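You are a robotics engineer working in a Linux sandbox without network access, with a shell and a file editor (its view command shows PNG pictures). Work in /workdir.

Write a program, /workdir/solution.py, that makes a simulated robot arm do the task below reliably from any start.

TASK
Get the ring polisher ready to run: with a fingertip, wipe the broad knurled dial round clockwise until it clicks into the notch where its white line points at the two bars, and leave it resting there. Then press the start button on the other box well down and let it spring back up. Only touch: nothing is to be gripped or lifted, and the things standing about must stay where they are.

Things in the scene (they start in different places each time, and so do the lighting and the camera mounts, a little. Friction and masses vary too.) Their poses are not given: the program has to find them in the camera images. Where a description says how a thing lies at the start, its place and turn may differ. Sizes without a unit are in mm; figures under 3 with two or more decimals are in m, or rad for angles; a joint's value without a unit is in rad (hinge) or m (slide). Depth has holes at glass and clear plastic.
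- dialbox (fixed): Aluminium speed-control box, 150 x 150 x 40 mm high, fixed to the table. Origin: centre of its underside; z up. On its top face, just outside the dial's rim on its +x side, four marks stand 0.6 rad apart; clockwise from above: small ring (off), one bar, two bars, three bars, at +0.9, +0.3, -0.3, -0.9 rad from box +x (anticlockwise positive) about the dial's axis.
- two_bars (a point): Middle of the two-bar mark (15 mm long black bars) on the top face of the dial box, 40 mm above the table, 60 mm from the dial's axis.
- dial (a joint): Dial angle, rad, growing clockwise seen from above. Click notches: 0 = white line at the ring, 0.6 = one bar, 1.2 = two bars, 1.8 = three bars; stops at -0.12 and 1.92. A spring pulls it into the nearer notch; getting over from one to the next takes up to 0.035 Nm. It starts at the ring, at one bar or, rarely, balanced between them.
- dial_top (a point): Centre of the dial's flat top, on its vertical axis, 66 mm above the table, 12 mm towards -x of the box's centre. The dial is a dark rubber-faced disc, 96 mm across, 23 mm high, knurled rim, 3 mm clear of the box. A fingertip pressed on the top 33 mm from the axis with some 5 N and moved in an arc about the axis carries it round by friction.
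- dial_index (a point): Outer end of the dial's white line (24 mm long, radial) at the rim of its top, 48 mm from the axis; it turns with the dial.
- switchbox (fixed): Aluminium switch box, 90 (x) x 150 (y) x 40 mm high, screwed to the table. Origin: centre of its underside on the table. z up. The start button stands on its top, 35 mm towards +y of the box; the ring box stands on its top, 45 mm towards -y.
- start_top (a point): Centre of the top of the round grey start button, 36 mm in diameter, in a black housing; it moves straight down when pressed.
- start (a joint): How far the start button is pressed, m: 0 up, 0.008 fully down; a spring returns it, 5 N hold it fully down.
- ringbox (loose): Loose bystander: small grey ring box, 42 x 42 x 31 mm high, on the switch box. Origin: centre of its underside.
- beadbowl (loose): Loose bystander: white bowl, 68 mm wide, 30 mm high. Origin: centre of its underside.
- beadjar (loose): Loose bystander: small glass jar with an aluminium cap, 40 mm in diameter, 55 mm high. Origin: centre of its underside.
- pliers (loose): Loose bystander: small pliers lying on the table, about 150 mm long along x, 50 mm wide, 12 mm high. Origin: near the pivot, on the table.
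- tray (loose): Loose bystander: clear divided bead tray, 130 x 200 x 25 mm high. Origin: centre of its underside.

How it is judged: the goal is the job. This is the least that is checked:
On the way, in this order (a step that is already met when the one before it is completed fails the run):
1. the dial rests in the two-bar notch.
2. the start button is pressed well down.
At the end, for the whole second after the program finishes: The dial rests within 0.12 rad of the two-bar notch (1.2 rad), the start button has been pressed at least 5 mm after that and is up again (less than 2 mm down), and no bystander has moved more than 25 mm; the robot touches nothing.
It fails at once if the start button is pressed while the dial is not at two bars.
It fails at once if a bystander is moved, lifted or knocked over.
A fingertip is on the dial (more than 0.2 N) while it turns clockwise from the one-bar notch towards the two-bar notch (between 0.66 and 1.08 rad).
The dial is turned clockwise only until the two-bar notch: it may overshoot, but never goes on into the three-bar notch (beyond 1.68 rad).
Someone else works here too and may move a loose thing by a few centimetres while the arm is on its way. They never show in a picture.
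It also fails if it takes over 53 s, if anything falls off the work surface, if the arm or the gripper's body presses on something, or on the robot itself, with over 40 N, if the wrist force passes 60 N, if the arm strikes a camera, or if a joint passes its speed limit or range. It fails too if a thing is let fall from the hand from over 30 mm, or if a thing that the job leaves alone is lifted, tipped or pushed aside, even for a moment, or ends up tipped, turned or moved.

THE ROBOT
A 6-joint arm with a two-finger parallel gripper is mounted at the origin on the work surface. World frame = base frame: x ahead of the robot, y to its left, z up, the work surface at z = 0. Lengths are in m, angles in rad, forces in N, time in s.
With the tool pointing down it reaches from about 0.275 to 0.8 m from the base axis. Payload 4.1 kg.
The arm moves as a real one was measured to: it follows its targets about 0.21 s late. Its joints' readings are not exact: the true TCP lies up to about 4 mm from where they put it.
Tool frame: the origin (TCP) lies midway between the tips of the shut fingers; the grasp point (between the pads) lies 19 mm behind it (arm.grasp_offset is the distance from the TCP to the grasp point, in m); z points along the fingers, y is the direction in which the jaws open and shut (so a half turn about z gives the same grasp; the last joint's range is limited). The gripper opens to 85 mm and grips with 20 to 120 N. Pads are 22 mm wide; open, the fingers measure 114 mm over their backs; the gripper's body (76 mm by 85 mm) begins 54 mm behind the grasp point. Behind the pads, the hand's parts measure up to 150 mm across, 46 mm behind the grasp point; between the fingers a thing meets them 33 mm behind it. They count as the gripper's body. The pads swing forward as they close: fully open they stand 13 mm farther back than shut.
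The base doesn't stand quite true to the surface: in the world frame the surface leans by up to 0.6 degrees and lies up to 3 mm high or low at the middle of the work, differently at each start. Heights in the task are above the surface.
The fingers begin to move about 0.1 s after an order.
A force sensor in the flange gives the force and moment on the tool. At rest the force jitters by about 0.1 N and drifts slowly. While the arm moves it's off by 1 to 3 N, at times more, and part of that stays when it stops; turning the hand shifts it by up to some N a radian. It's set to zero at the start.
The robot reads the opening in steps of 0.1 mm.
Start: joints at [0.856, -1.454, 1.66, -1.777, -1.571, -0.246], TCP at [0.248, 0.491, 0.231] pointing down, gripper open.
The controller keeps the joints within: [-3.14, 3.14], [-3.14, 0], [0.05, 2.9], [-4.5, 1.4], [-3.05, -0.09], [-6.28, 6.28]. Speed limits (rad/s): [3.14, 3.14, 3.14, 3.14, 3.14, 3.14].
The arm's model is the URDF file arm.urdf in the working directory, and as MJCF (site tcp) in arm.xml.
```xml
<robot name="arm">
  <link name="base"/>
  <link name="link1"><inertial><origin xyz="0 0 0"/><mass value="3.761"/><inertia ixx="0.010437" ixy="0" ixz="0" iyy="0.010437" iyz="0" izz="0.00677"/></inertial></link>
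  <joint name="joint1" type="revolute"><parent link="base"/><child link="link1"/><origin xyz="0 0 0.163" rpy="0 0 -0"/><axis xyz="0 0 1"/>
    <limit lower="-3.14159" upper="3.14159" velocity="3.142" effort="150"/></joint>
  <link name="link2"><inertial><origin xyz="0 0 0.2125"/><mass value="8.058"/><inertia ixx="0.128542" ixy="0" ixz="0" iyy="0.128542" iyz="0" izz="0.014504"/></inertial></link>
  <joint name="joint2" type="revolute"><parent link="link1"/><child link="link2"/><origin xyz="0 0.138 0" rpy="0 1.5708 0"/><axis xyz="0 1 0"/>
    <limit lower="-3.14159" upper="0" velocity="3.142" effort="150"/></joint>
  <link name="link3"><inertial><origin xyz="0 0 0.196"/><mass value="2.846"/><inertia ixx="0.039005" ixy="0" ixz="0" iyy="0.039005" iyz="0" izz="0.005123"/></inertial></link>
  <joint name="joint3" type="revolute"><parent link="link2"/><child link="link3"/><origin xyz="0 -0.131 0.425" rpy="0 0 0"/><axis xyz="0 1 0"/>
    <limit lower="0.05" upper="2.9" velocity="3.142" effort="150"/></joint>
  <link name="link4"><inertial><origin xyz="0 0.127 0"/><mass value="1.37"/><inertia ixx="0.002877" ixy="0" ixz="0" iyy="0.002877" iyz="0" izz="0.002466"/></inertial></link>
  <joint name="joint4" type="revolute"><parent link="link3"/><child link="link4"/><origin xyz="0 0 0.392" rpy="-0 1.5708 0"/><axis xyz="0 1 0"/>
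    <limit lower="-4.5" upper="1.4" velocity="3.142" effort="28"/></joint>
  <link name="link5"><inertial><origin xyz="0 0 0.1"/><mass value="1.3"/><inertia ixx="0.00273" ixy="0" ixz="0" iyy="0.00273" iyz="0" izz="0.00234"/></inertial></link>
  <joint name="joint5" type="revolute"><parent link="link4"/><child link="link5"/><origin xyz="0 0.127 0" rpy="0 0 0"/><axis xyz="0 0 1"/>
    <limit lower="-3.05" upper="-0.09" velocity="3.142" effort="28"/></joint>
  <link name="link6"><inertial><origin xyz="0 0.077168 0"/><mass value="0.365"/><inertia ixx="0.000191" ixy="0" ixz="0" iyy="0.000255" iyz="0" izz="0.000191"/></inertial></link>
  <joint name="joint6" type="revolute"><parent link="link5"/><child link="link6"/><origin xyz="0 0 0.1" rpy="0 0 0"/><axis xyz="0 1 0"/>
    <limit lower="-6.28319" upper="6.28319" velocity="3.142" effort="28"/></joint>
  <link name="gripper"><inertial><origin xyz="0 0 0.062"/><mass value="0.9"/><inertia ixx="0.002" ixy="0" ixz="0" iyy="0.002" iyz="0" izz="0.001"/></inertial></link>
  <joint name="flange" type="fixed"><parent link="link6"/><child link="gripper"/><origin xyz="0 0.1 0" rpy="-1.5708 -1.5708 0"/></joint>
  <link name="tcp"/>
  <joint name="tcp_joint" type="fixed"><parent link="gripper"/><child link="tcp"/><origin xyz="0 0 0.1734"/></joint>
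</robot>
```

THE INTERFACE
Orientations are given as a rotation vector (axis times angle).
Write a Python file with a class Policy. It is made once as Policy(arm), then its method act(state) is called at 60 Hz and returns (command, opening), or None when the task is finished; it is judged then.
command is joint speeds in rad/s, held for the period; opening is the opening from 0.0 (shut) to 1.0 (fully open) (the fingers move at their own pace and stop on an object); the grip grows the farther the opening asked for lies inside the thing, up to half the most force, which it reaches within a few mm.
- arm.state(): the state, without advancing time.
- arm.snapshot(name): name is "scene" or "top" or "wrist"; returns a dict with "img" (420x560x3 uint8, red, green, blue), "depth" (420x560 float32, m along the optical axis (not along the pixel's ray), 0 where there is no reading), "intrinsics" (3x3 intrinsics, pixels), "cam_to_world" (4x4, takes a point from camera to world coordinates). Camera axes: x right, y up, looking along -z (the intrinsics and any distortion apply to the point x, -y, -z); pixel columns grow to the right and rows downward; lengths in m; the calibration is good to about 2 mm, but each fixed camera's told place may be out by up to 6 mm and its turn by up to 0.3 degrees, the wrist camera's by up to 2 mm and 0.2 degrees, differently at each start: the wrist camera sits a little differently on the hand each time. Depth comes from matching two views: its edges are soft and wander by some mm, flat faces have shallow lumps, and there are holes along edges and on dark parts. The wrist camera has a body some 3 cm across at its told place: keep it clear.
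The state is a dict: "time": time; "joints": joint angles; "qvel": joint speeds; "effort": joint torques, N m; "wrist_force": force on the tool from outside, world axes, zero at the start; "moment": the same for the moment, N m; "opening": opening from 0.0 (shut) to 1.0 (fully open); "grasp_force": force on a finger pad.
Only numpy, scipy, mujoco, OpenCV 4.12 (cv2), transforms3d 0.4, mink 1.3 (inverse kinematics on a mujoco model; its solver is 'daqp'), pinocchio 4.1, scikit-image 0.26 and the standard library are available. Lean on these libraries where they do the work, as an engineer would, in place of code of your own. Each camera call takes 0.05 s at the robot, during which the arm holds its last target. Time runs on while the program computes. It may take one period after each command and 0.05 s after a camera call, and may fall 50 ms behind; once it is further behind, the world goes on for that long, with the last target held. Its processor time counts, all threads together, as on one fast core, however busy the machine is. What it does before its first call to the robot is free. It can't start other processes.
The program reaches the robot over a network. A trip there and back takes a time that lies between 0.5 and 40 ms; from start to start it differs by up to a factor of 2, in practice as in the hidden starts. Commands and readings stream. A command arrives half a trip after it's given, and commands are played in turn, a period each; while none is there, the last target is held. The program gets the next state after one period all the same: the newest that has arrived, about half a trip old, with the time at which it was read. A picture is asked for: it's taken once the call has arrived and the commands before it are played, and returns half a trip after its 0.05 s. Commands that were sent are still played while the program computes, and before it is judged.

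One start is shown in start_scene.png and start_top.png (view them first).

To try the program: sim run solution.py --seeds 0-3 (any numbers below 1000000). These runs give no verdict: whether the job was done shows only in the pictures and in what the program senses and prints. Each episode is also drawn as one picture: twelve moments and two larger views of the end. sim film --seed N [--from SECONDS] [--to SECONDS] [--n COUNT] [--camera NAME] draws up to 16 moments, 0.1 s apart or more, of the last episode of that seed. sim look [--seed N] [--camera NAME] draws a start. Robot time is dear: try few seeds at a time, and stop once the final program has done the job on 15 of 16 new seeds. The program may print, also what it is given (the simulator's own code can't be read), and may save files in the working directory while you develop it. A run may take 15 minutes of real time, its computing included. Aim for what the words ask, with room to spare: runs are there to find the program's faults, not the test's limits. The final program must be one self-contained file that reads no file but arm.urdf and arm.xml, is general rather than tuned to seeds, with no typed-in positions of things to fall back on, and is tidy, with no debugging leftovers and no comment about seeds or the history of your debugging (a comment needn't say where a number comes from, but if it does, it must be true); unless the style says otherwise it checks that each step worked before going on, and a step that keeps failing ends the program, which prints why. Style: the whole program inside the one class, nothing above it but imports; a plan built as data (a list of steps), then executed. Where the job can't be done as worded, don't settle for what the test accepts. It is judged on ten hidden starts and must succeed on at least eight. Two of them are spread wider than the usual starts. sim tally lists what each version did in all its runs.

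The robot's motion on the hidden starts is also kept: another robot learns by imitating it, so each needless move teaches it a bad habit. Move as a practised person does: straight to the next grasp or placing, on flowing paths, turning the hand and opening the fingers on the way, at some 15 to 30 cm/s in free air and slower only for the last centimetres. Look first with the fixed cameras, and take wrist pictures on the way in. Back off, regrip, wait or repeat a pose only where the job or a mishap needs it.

View /workdir/start_scene.png

View /workdir/start_top.png

```bash
cd /workdir; ls -la; cat arm.xml; sim --help; nproc
```

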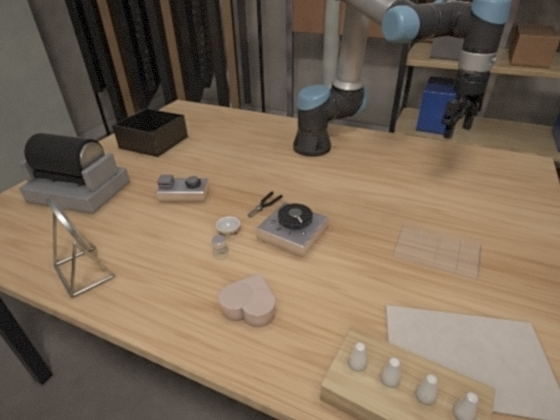

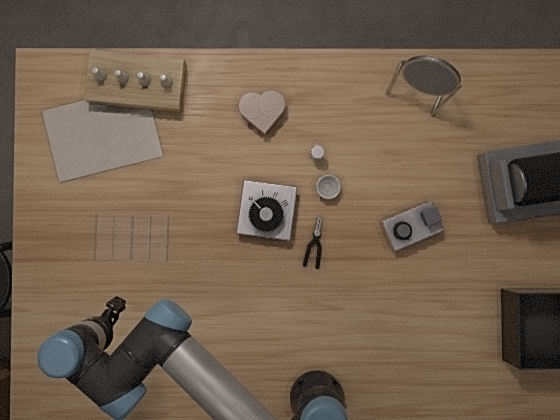

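```text
total 660
drwxr-xr-x  3 agent agent   4096 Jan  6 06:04 .
drwxr-xr-x 23 root  root    4096 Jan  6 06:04 ..
-rw-r--r--  1 agent agent   2853 Jan  1  1970 arm.urdf
-rw-r--r--  1 agent agent   1908 Jan  1  1970 arm.xml
drwxr-xr-x  2 agent agent   4096 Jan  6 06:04 pics
-rw-r--r--  1 agent agent 301774 Jan  1  1970 start_scene.png
-rw-r--r--  1 agent agent 351056 Jan  1  1970 start_top.png
<mujoco model="arm">
  <compiler angle="radian" eulerseq="XYZ"/>
  <worldbody>
    <body name="link1" pos="0 0 0.163" euler="0 0 -0">
      <joint name="joint1" axis="0 0 1" range="-3.14159 3.14159" armature="2.92"/>
      <inertial pos="0 0 0" mass="3.761" fullinertia="0.010437 0.010437 0.00677 0 0 0"/>
      <body name="link2" pos="0 0.138 0" euler="0 1.5708 0">
        <joint name="joint2" axis="0 1 0" range="-3.14159 0" armature="2.92"/>
        <inertial pos="0 0 0.2125" mass="8.058" fullinertia="0.128542 0.128542 0.014504 0 0 0"/>
        <body name="link3" pos="0 -0.131 0.425" euler="0 0 0">
          <joint name="joint3" axis="0 1 0" range="0.05 2.9" armature="2.59"/>
          <inertial pos="0 0 0.196" mass="2.846" fullinertia="0.039005 0.039005 0.005123 0 0 0"/>
          <body name="link4" pos="0 0 0.392" euler="-0 1.5708 0">
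            <joint name="joint4" axis="0 1 0" range="-4.5 1.4" armature="0.302"/>
            <inertial pos="0 0.127 0" mass="1.37" fullinertia="0.002877 0.002877 0.002466 0 0 0"/>
            <body name="link5" pos="0 0.127 0" euler="0 0 0">
              <joint name="joint5" axis="0 0 1" range="-3.05 -0.09" armature="0.297"/>
              <inertial pos="0 0 0.1" mass="1.3" fullinertia="0.00273 0.00273 0.00234 0 0 0"/>
              <body name="link6" pos="0 0 0.1" euler="0 0 0">
                <joint name="joint6" axis="0 1 0" range="-6.28319 6.28319" armature="0.292"/>
                <inertial pos="0 0.077168 0" mass="0.365" fullinertia="0.000191 0.000255 0.000191 0 0 0"/>
                <body name="gripper" pos="0 0.1 0" euler="-1.5708 -1.5708 0">
                  <inertial pos="0 0 0.062" mass="0.9" diaginertia="0.002 0.002 0.001"/>
                  <site name="tcp" pos="0 0 0.1734"/>
                </body>
              </body>
            </body>
          </body>
        </body>
      </body>
    </body>
  </worldbody>
</mujoco>usage: sim [-h] {run,look,film,tally} ...

positional arguments:
  {run,look,film,tally}

options:
  -h, --help            show this help message and exit
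4
```

```bash
cd /workdir; for c in run look film tally; do sim $c --help; done; ls pics; for s in 1 2 3 4 5 6; do sim look --seed $s --camera top; done; sim look --seed 1 --camera wrist; ls pics
```

```text
usage: sim run [-h] [--seeds SEEDS] [--film] program

positional arguments:
  program

options:
  -h, --help     show this help message and exit
  --seeds SEEDS
  --film
usage: sim look [-h] [--seed SEED] [--camera CAMERA]

options:
  -h, --help       show this help message and exit
  --seed SEED
  --camera CAMERA
usage: sim film [-h] [--seed SEED] [--from START] [--to STOP] [--n N]
                [--camera CAMERA]

options:
  -h, --help       show this help message and exit
  --seed SEED
  --from START
  --to STOP
  --n N
  --camera CAMERA
usage: sim tally [-h] [program]

positional arguments:
  program

options:
  -h, --help  show this help message and exit
picture: /workdir/pics/look_1.png
picture: /workdir/pics/look_2.png
picture: /workdir/pics/look_3.png
picture: /workdir/pics/look_4.png
picture: /workdir/pics/look_5.png
picture: /workdir/pics/look_6.png
picture: /workdir/pics/look_7.png
look_1.png
look_2.png
look_3.png
look_4.png
look_5.png
look_6.png
look_7.png
```

```bash
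cd /workdir; mkdir -p dev data; python -c "
import cv2,numpy as np
im=[cv2.imread(f'pics/look_{i}.png') for i in range(1,8)]
print([i.shape for i in im])
cv2.imwrite('dev/m.png',np.vstack([np.hstack(im[:3]),np.hstack(im[3:6])]))"
cat > dev/grab.py <<'E'
import numpy as np, pickle, time
class Policy:
    def __init__(s, arm):
        s.arm=arm
    def act(s, st):
        d={n:s.arm.snapshot(n) for n in ('top','scene','wrist')}
        d['state']=st
        pickle.dump(d,open('/workdir/data/g_%d.pkl'%time.time_ns(),'wb'))
        print(st, [a for a in dir(s.arm) if a[0]!='_'])
        return None
E
sim run dev/grab.py --seeds 0-3; ls data pics
```

View /workdir/dev/m.png

View /workdir/pics/look_7.png

```text
[(420, 560, 3), (420, 560, 3), (420, 560, 3), (420, 560, 3), (420, 560, 3), (420, 560, 3), (420, 560, 3)]
seed 0: ran (1.46 s)
  peaks (forces smoothed over 0.04 s; joint_speed as a share of its limit): {'wrist_N': 0.02, 'joint_speed': 0.0}
  printed:
    {'time': 0.0, 'joints': array([ 0.8559  , -1.4535  ,  1.660008, -1.777296, -1.5708  , -0.246108]), 'qvel': array([ 0.00088968, -0.00037517, -0.00167789, -0.00060484, -0.0010063 ,
            0.00016454]), 'effort': array([-3.82302021e-02, -2.81054817e+01, -2.26825402e+01, -2.52484441e+00,
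           -4.55369818e-03,  3.46328641e-03]), 'wrist_force': array([0., 0., 0.]), 'moment': array([-2.96223688e-05, -4.16796192e-04,  2.52124351e-04]), 'grasp_force': 0.0, 'opening': 0.9998360655737705} ['Unreachable', 'grasp_offset', 'snapshot', 'state']
seed 1: ran (1.45 s)
  peaks (forces smoothed over 0.04 s; joint_speed as a share of its limit): {'wrist_N': 0.02, 'joint_speed': 0.0}
  printed:
    {'time': 0.0, 'joints': array([ 0.8559  , -1.4535  ,  1.659996, -1.777308, -1.5708  , -0.246096]), 'qvel': array([-0.00012112,  0.0002977 , -0.00171931,  0.00030556,  0.00162771,
            0.00126478]), 'effort': array([-2.57614781e-01, -2.77288539e+01, -2.27350415e+01, -2.53963047e+00,
            1.45772224e-03,  8.07115614e-03]), 'wrist_force': array([0., 0., 0.]), 'moment': array([0.0048309 , 0.00322042, 0.00182034]), 'grasp_force': 0.0, 'opening': 0.9998360655737705} ['Unreachable', 'grasp_offset', 'snapshot', 'state']
seed 2: ran (1.45 s)
  peaks (forces smoothed over 0.04 s; joint_speed as a share of its limit): {'wrist_N': 0.02, 'joint_speed': 0.0}
  printed:
    {'time': 0.0, 'joints': array([ 0.8559  , -1.4535  ,  1.660008, -1.777296, -1.5708  , -0.246096]), 'qvel': array([-0.000941  , -0.00071474,  0.00066619,  0.00093439,  0.00050446,
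           -0.00092113]), 'effort': array([ 1.31775830e-02, -2.82144433e+01, -2.26691375e+01, -2.52141678e+00,
           -2.92722826e-03, -6.25039718e-03]), 'wrist_force': array([0., 0., 0.]), 'moment': array([-7.41598707e-05,  7.01824934e-04,  5.29241587e-04]), 'grasp_force': 0.0, 'opening': 0.9998360655737705} ['Unreachable', 'grasp_offset', 'snapshot', 'state']
seed 3: ran (1.45 s)
  peaks (forces smoothed over 0.04 s; joint_speed as a share of its limit): {'wrist_N': 0.02, 'joint_speed': 0.0}
  printed:
    {'time': 0.0, 'joints': array([ 0.8559  , -1.4535  ,  1.659996, -1.777296, -1.570788, -0.246096]), 'qvel': array([-0.00056841,  0.0008081 ,  0.00013965,  0.00035218, -0.00017643,
           -0.00049246]), 'effort': array([ 2.92024032e-01, -2.83163885e+01, -2.26579875e+01, -2.50794420e+00,
            1.55191794e-02, -1.20611542e-03]), 'wrist_force': array([0., 0., 0.]), 'moment': array([-0.0038031 ,  0.00059567,  0.0028992 ]), 'grasp_force': 0.0, 'opening': 0.9998360655737705} ['Unreachable', 'grasp_offset', 'snapshot', 'state']
4 run
data:
g_1799215523771902956.pkl
g_1799215524015837531.pkl
g_1799215524147132022.pkl
g_1799215524694769771.pkl

pics:
look_1.png
look_2.png
look_3.png
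look_4.png
look_5.png
look_6.png
look_7.png
```

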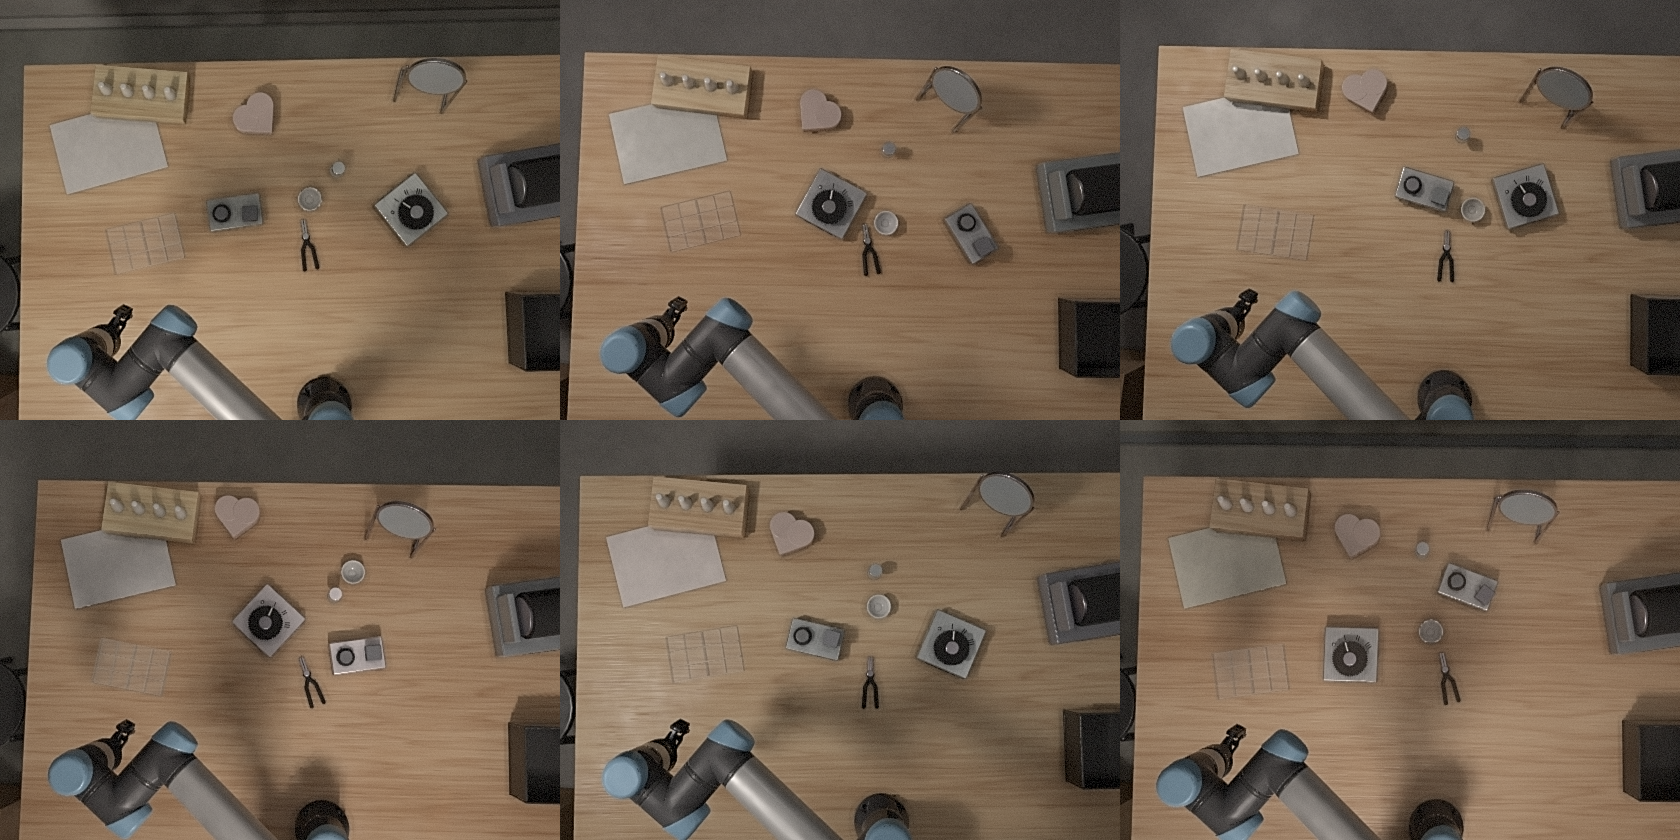

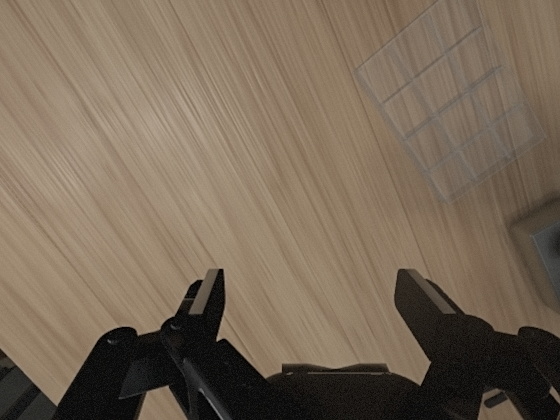

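```bash
cd /workdir; cat > dev/a.py <<'E'
import numpy as np, pickle, glob, cv2, mujoco
np.set_printoptions(precision=4,suppress=True)
m=mujoco.MjModel.from_xml_path('arm.xml');D=mujoco.MjData(m)
def cloud(s):
    K=s['intrinsics'];d=s['depth'];v,u=np.mgrid[:420,:560]
    p=np.stack([(u-K[0,2])/K[0,0]*d,-(v-K[1,2])/K[1,1]*d,-d],-1);T=s['cam_to_world']
    return p@T[:3,:3].T+T[:3,3]
rows=[]
for i,f in enumerate(sorted(glob.glob('data/g_*'))):
    d=pickle.load(open(f,'rb'))
    D.qpos[:]=d['state']['joints'];mujoco.mj_kinematics(m,D)
    T=np.eye(4);T[:3,:3]=D.site_xmat[0].reshape(3,3);T[:3,3]=D.site_xpos[0]
    if i<2:
        print(T);print(np.linalg.inv(T)@d['wrist']['cam_to_world'])
        for n in ('top','scene','wrist'): print(n,d[n].keys(),d[n]['intrinsics'],d[n]['cam_to_world'])
    P=cloud(d['top'])
    h=cv2.applyColorMap(np.clip((P[...,2]+.01)/.1*255,0,255).astype(np.uint8),cv2.COLORMAP_TURBO);h[d['top']['depth']==0]=0
    c=lambda a:cv2.resize(a[130:290,180:480],None,fx=3,fy=3,interpolation=cv2.INTER_NEAREST)
    rows.append(np.hstack([c(d['top']['img'][...,::-1]),c(h)]))
cv2.imwrite('dev/m.png',np.vstack(rows))
E
python dev/a.py
```

View /workdir/dev/m.png

```text
[[ 0.4518  0.8921 -0.      0.2485]
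 [ 0.8921 -0.4518  0.      0.4907]
 [-0.     -0.     -1.      0.2313]
 [ 0.      0.      0.      1.    ]]
[[ 0.      0.9513  0.3082  0.0802]
 [ 1.     -0.     -0.     -0.0179]
 [-0.      0.3082 -0.9513 -0.143 ]
 [ 0.      0.      0.      1.    ]]
top dict_keys(['img', 'depth', 'intrinsics', 'cam_to_world']) [[514.5951   0.     279.5185]
 [  0.     514.5951 211.6384]
 [  0.       0.       1.    ]] [[ 0.0235  0.9984 -0.0507  0.4422]
 [-0.9997  0.023  -0.0107  0.1156]
 [-0.0095  0.0509  0.9987  1.4674]
 [ 0.      0.      0.      1.    ]]
scene dict_keys(['img', 'depth', 'intrinsics', 'cam_to_world']) [[373.9741   0.     279.2814]
 [  0.     373.9741 212.3503]
 [  0.       0.       1.    ]] [[-0.425  -0.5552  0.7149  1.271 ]
 [ 0.9051 -0.2533  0.3414  0.4596]
 [-0.0084  0.7922  0.6102  0.6808]
 [ 0.      0.      0.      1.    ]]
wrist dict_keys(['img', 'depth', 'intrinsics', 'cam_to_world']) [[294.5323   0.     275.2402]
 [  0.     294.5323 212.0626]
 [  0.       0.       1.    ]] [[ 0.8921  0.4298  0.1392  0.2687]
 [-0.4518  0.8487  0.275   0.5703]
 [ 0.     -0.3082  0.9513  0.3744]
 [ 0.      0.      0.      1.    ]]
[[ 0.4518  0.8921 -0.      0.2485]
 [ 0.8921 -0.4518 -0.      0.4906]
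 [-0.      0.     -1.      0.2313]
 [ 0.      0.      0.      1.    ]]
[[ 0.      0.9513  0.3082  0.0802]
 [ 1.     -0.     -0.     -0.0179]
 [-0.      0.3082 -0.9513 -0.1431]
 [ 0.      0.      0.      1.    ]]
top dict_keys(['img', 'depth', 'intrinsics', 'cam_to_world']) [[514.5951   0.     279.5185]
 [  0.     514.5951 211.6384]
 [  0.       0.       1.    ]] [[ 0.0146  0.9976 -0.0683  0.4412]
 [-0.9998  0.0155  0.0134  0.1264]
 [ 0.0145  0.068   0.9976  1.469 ]
 [ 0.      0.      0.      1.    ]]
scene dict_keys(['img', 'depth', 'intrinsics', 'cam_to_world']) [[373.9741   0.     279.2814]
 [  0.     373.9741 212.3503]
 [  0.       0.       1.    ]] [[-0.4328 -0.5471  0.7165  1.2774]
 [ 0.9014 -0.2508  0.353   0.4723]
 [-0.0135  0.7986  0.6017  0.6766]
 [ 0.      0.      0.      1.    ]]
wrist dict_keys(['img', 'depth', 'intrinsics', 'cam_to_world']) [[294.5323   0.     275.2402]
 [  0.     294.5323 212.0626]
 [  0.       0.       1.    ]] [[ 0.8921  0.4298  0.1392  0.2687]
 [-0.4518  0.8487  0.275   0.5703]
 [ 0.     -0.3082  0.9513  0.3743]
 [ 0.      0.      0.      1.    ]]
```

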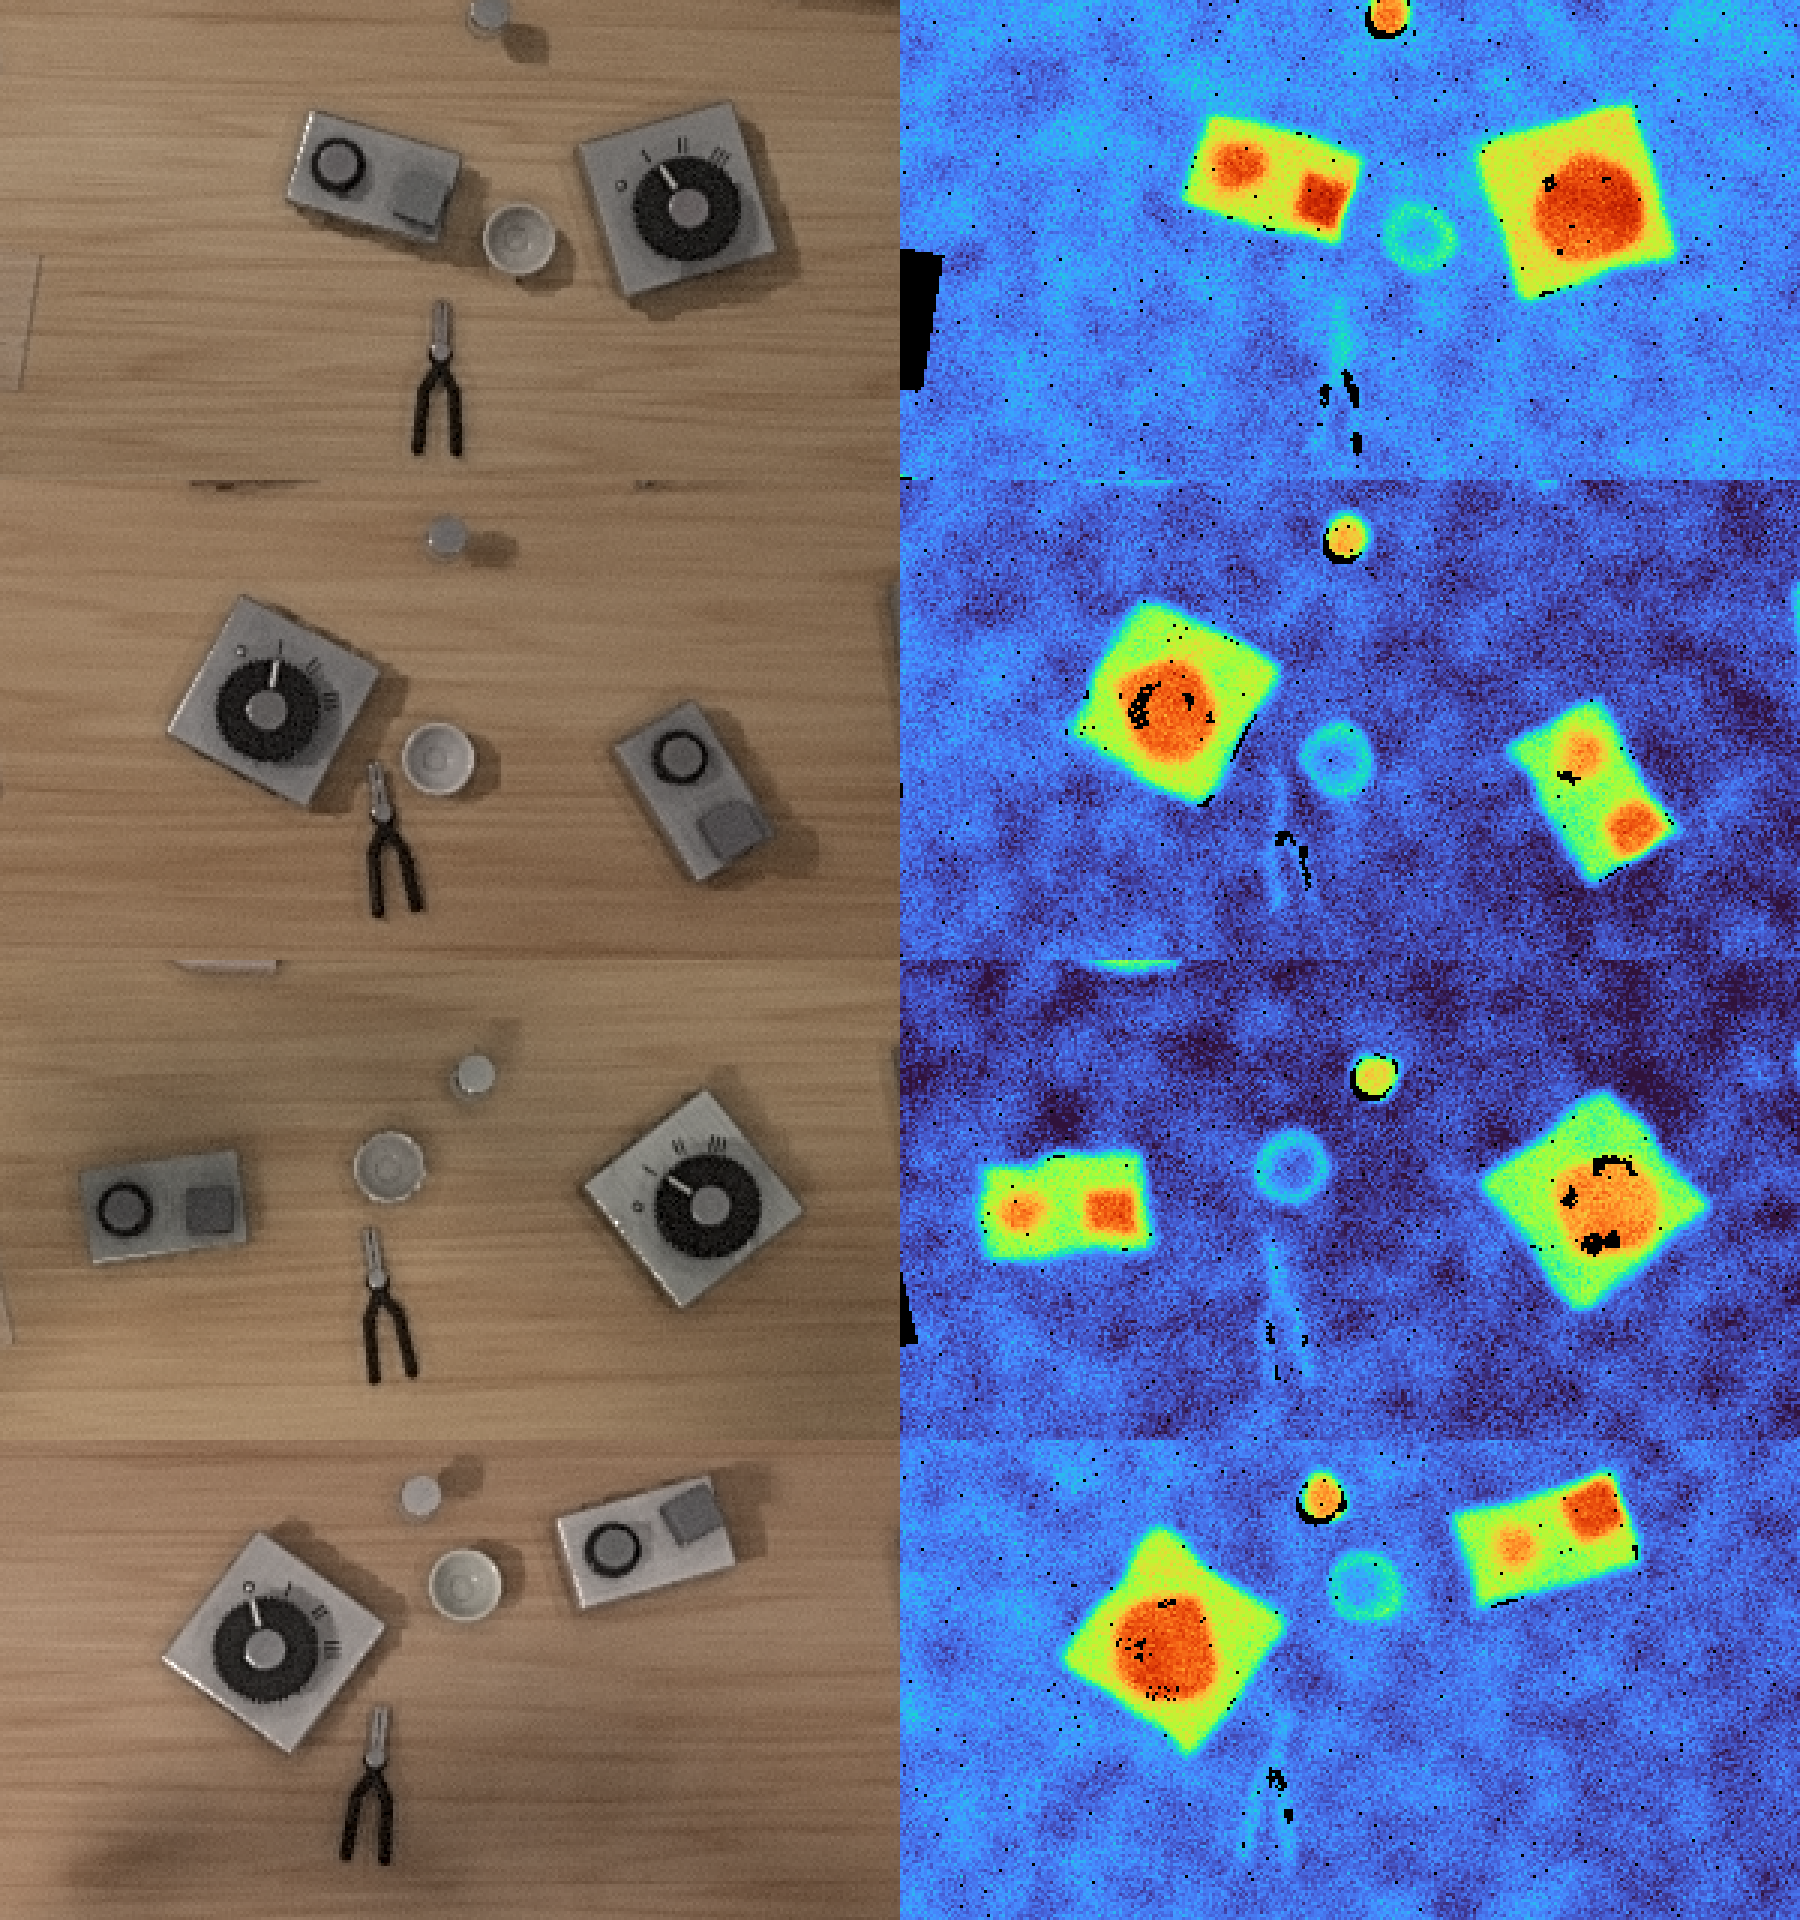

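```bash
cd /workdir; cat > dev/base.py <<'E'
import cv2
import mink
import mujoco
import numpy as np
from scipy.interpolate import CubicHermiteSpline
from scipy.spatial.transform import Rotation


class Base:
    DT = 1 / 60
    def __init__(self, arm):
        cv2.setNumThreads(1)
        self.arm = arm
        model = mujoco.MjModel.from_xml_path("arm.xml")
        self.sent = mink.Configuration(model)
        self.read = mink.Configuration(model)
        self.task = mink.FrameTask("tcp", "site", position_cost=1.0, orientation_cost=0.5)
        self.limits = [mink.ConfigurationLimit(model)]

    @staticmethod
    def cloud(shot):
        K, T, d = shot["intrinsics"], shot["cam_to_world"], shot["depth"]
        v, u = np.indices(d.shape, dtype=np.float32)
        p = np.dstack([(u - K[0, 2]) / K[0, 0] * d, (K[1, 2] - v) / K[1, 1] * d, -d]).astype(np.float32)
        return cv2.transform(p, T[:3])

    @staticmethod
    def sample(shot, image, pts):
        K, T = shot["intrinsics"], shot["cam_to_world"]
        P = K @ np.diag([1, -1, -1]) @ np.linalg.inv(T)[:3]
        uv = cv2.perspectiveTransform(pts.astype(np.float32), P)
        return cv2.remap(image, uv, None, cv2.INTER_LINEAR, borderValue=np.nan)

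    def survey(self, shot):
        P = self.cloud(shot); ok = shot["depth"] > 0
        s = P[::5, ::5][ok[::5, ::5]]
        s = s[(np.hypot(s[:,0], s[:,1]) < .85) & (s[:,0]>.1)]
        A = np.c_[s[:, :2], np.ones(len(s))]
        pl = np.array([0, 0, np.median(s[:, 2])])
        for tol in (.02, .01, .006):
            k = np.abs(A @ pl - s[:, 2]) < tol
            pl = np.linalg.lstsq(A[k], s[k, 2], rcond=None)[0]
        self.plane = pl
        H = (P[..., 2] - P[..., :2] @ pl[:2] - pl[2]).astype(np.float32); H[~ok] = np.nan
        G = cv2.cvtColor(shot["img"], cv2.COLOR_RGB2GRAY).astype(np.float32)
        res = .003
        x, y = np.meshgrid(np.arange(.1, .9, res), np.arange(-.7, .7, res), indexing="ij")
        pts = np.dstack([x, y, pl[0]*x+pl[1]*y+pl[2]+.06])
        h = self.sample(shot, H, pts); g = np.log(np.nan_to_num(self.sample(shot, G, pts))+10)
        n=22
        r = np.hypot(*np.mgrid[-n:n+1, -n:n+1])*res
        def mean(im, a, b):
            k = ((r >= a) & (r <= b)).astype(np.float32)
            return cv2.filter2D(im, -1, k / k.sum())
        def at(z): return np.where(np.isnan(h), .5, np.abs(h - z) < .011).astype(np.float32)
        dial = mean(at(.066), 0, .042) * mean(at(.04), .054, .062) * (np.minimum(mean(g,0,.014), mean(g,.053,.062)) - mean(g,.023,.044))
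        but = mean(at(.06), 0, .015) * mean(at(.04), .03, .038) * (np.minimum(mean(g,0,.014), mean(g,.029,.038)) - mean(g,.019,.024))
        out=[]
        for sc in (dial, but):
            i = np.unravel_index(sc.argmax(), sc.shape)
            far = np.hypot(x-x[i], y-y[i])>.03
            out.append((pts[i], sc[i], sc[far].max(), np.nanmedian(h[i[0]-3:i[0]+4,i[1]-3:i[1]+4])))
        return out
E
cat > dev/b.py <<'E'
import sys,pickle,glob,time; sys.path.insert(0,'dev')
from base import *
np.set_printoptions(precision=4,suppress=True)
b=Base(None)
for f in sorted(glob.glob('data/g_*')):
    d=pickle.load(open(f,'rb'));t=time.process_time();o=b.survey(d['top']);print(time.process_time()-t,b.plane,o)
E
python dev/b.py
cat dev/base.py > dev/x1.py; cat >> dev/x1.py <<'E'
import pickle,time
class Policy(Base):
    def __init__(s,arm):
        super().__init__(arm); s.g=s.run(); s.log=[]; s.shots=[]
    def act(s,st):
        s.st=st
        try: p=next(s.g)
        except StopIteration:
            pickle.dump((s.log,s.shots),open('/workdir/data/x_%d.pkl'%time.time_ns(),'wb')); return None
        s.pose=p.copy()
        R=Rotation.from_euler('xz',[np.pi,p[3]]).as_matrix()
        s.task.set_target(mink.SE3.from_rotation_and_translation(mink.SO3.from_matrix(R),p[:3]))
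        v=mink.solve_ik(s.sent,[s.task],s.DT,'daqp',damping=1e-8,limits=s.limits)
        s.sent.integrate_inplace(v,s.DT)
        s.read.update(st['joints']); T=s.read.get_transform_frame_to_world('tcp','site').as_matrix()
        s.log.append(np.r_[st['time'],p,T[:3,3],np.arctan2(T[1,0],T[0,0]),st['wrist_force'],st['moment'],st['opening']])
        return v,0.
    def go(s,p,T):
        a=s.pose.copy();n=int(T*60)
        for i in range(1,n+1):
            u=i/n; yield a+(np.array(p)-a)*(10*u**3-15*u**4+6*u**5)
    def hold(s,T):
        yield from s.go(s.pose,T)
    def snap(s,n='wrist'):
        s.shots.append((s.st['time'],n,s.arm.snapshot(n)))
    def down(s,v,F):
        f0=s.st['wrist_force'][2]
        while s.st['wrist_force'][2]-f0<F and s.pose[2]>.04: yield s.pose-[0,0,v/60,0]
    def run(s):
        s.sent.update(s.st['joints']);T=s.sent.get_transform_frame_to_world('tcp','site').as_matrix()
        s.pose=np.r_[T[:3,3],np.arctan2(T[1,0],T[0,0])]
        s.snap('top'); (d,*_),(b,*_)=s.survey(s.shots[0][2]); d=d+[0,0,.006]
        a=np.pi+.3
        c=np.r_[d[:2]+.033*np.array([np.cos(a),np.sin(a)]),d[2]]
        for i,p in enumerate(s.go(np.r_[c+[0,0,.06],0],2.5)):
            if i in(105,120,135): s.snap()
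            yield p
        yield from s.hold(.5); s.snap()
        yield from s.go(np.r_[c+[0,0,.009],0],.7); yield from s.hold(.4); s.snap()
        yield from s.down(.004,4); yield from s.hold(.8); s.snap()
        z=s.pose[2]
        for u in np.linspace(0,1,90):
            aa=a-.6*(3*u*u-2*u**3)
            yield np.r_[d[:2]+.033*np.array([np.cos(aa),np.sin(aa)]),z,0]
        yield from s.hold(.6); s.snap()
        yield from s.go(s.pose+[0,0,.05,0],.7); yield from s.hold(.3); s.snap()
        yield from s.go(np.r_[b+[0,0,.06],0],1.8); yield from s.hold(.4); s.snap()
        yield from s.go(np.r_[b+[0,0,.02],0],.6); yield from s.hold(.4); s.snap()
E
sim run dev/x1.py --seeds 1
```

```text
0.34111992700000004 [ 0.0074 -0.0014  0.0034] [(array([ 0.556 , -0.22  ,  0.0678]), np.float32(0.92148286), np.float32(0.03814827), np.float32(0.06692956)), (array([0.589 , 0.098 , 0.0676]), np.float32(1.0096545), np.float32(0.058408953), np.float32(0.063638285))]
0.3311498289999999 [ 0.0043  0.007  -0.0025] [(array([0.553 , 0.137 , 0.0609]), np.float32(0.8577809), np.float32(0.04921198), np.float32(0.06763894)), (array([ 0.514 , -0.244 ,  0.0581]), np.float32(0.95206857), np.float32(0.05348528), np.float32(0.062708095))]
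0.328809629 [-0.0107  0.0033  0.0035] [(array([ 0.526, -0.25 ,  0.057]), np.float32(1.0095296), np.float32(0.025288112), np.float32(0.06582485)), (array([0.529 , 0.281 , 0.0588]), np.float32(0.8709321), np.float32(0.054935955), np.float32(0.06427302))]
0.3216942829999998 [-0.0006  0.0069  0.0042] [(array([0.568 , 0.134 , 0.0648]), np.float32(0.89020747), np.float32(0.052151926), np.float32(0.06650765)), (array([ 0.655 , -0.178 ,  0.0626]), np.float32(0.90788805), np.float32(0.082612544), np.float32(0.059647918))]
seed 1: ran (15.58 s, 0.41 s of it while the program computed)
  peaks (forces smoothed over 0.04 s; joint_speed as a share of its limit): {'wrist_N': 14.92, 'joint_speed': 0.47}
seed 1 drawn, picture: /workdir/pics/film_5_1.png
1 run
```

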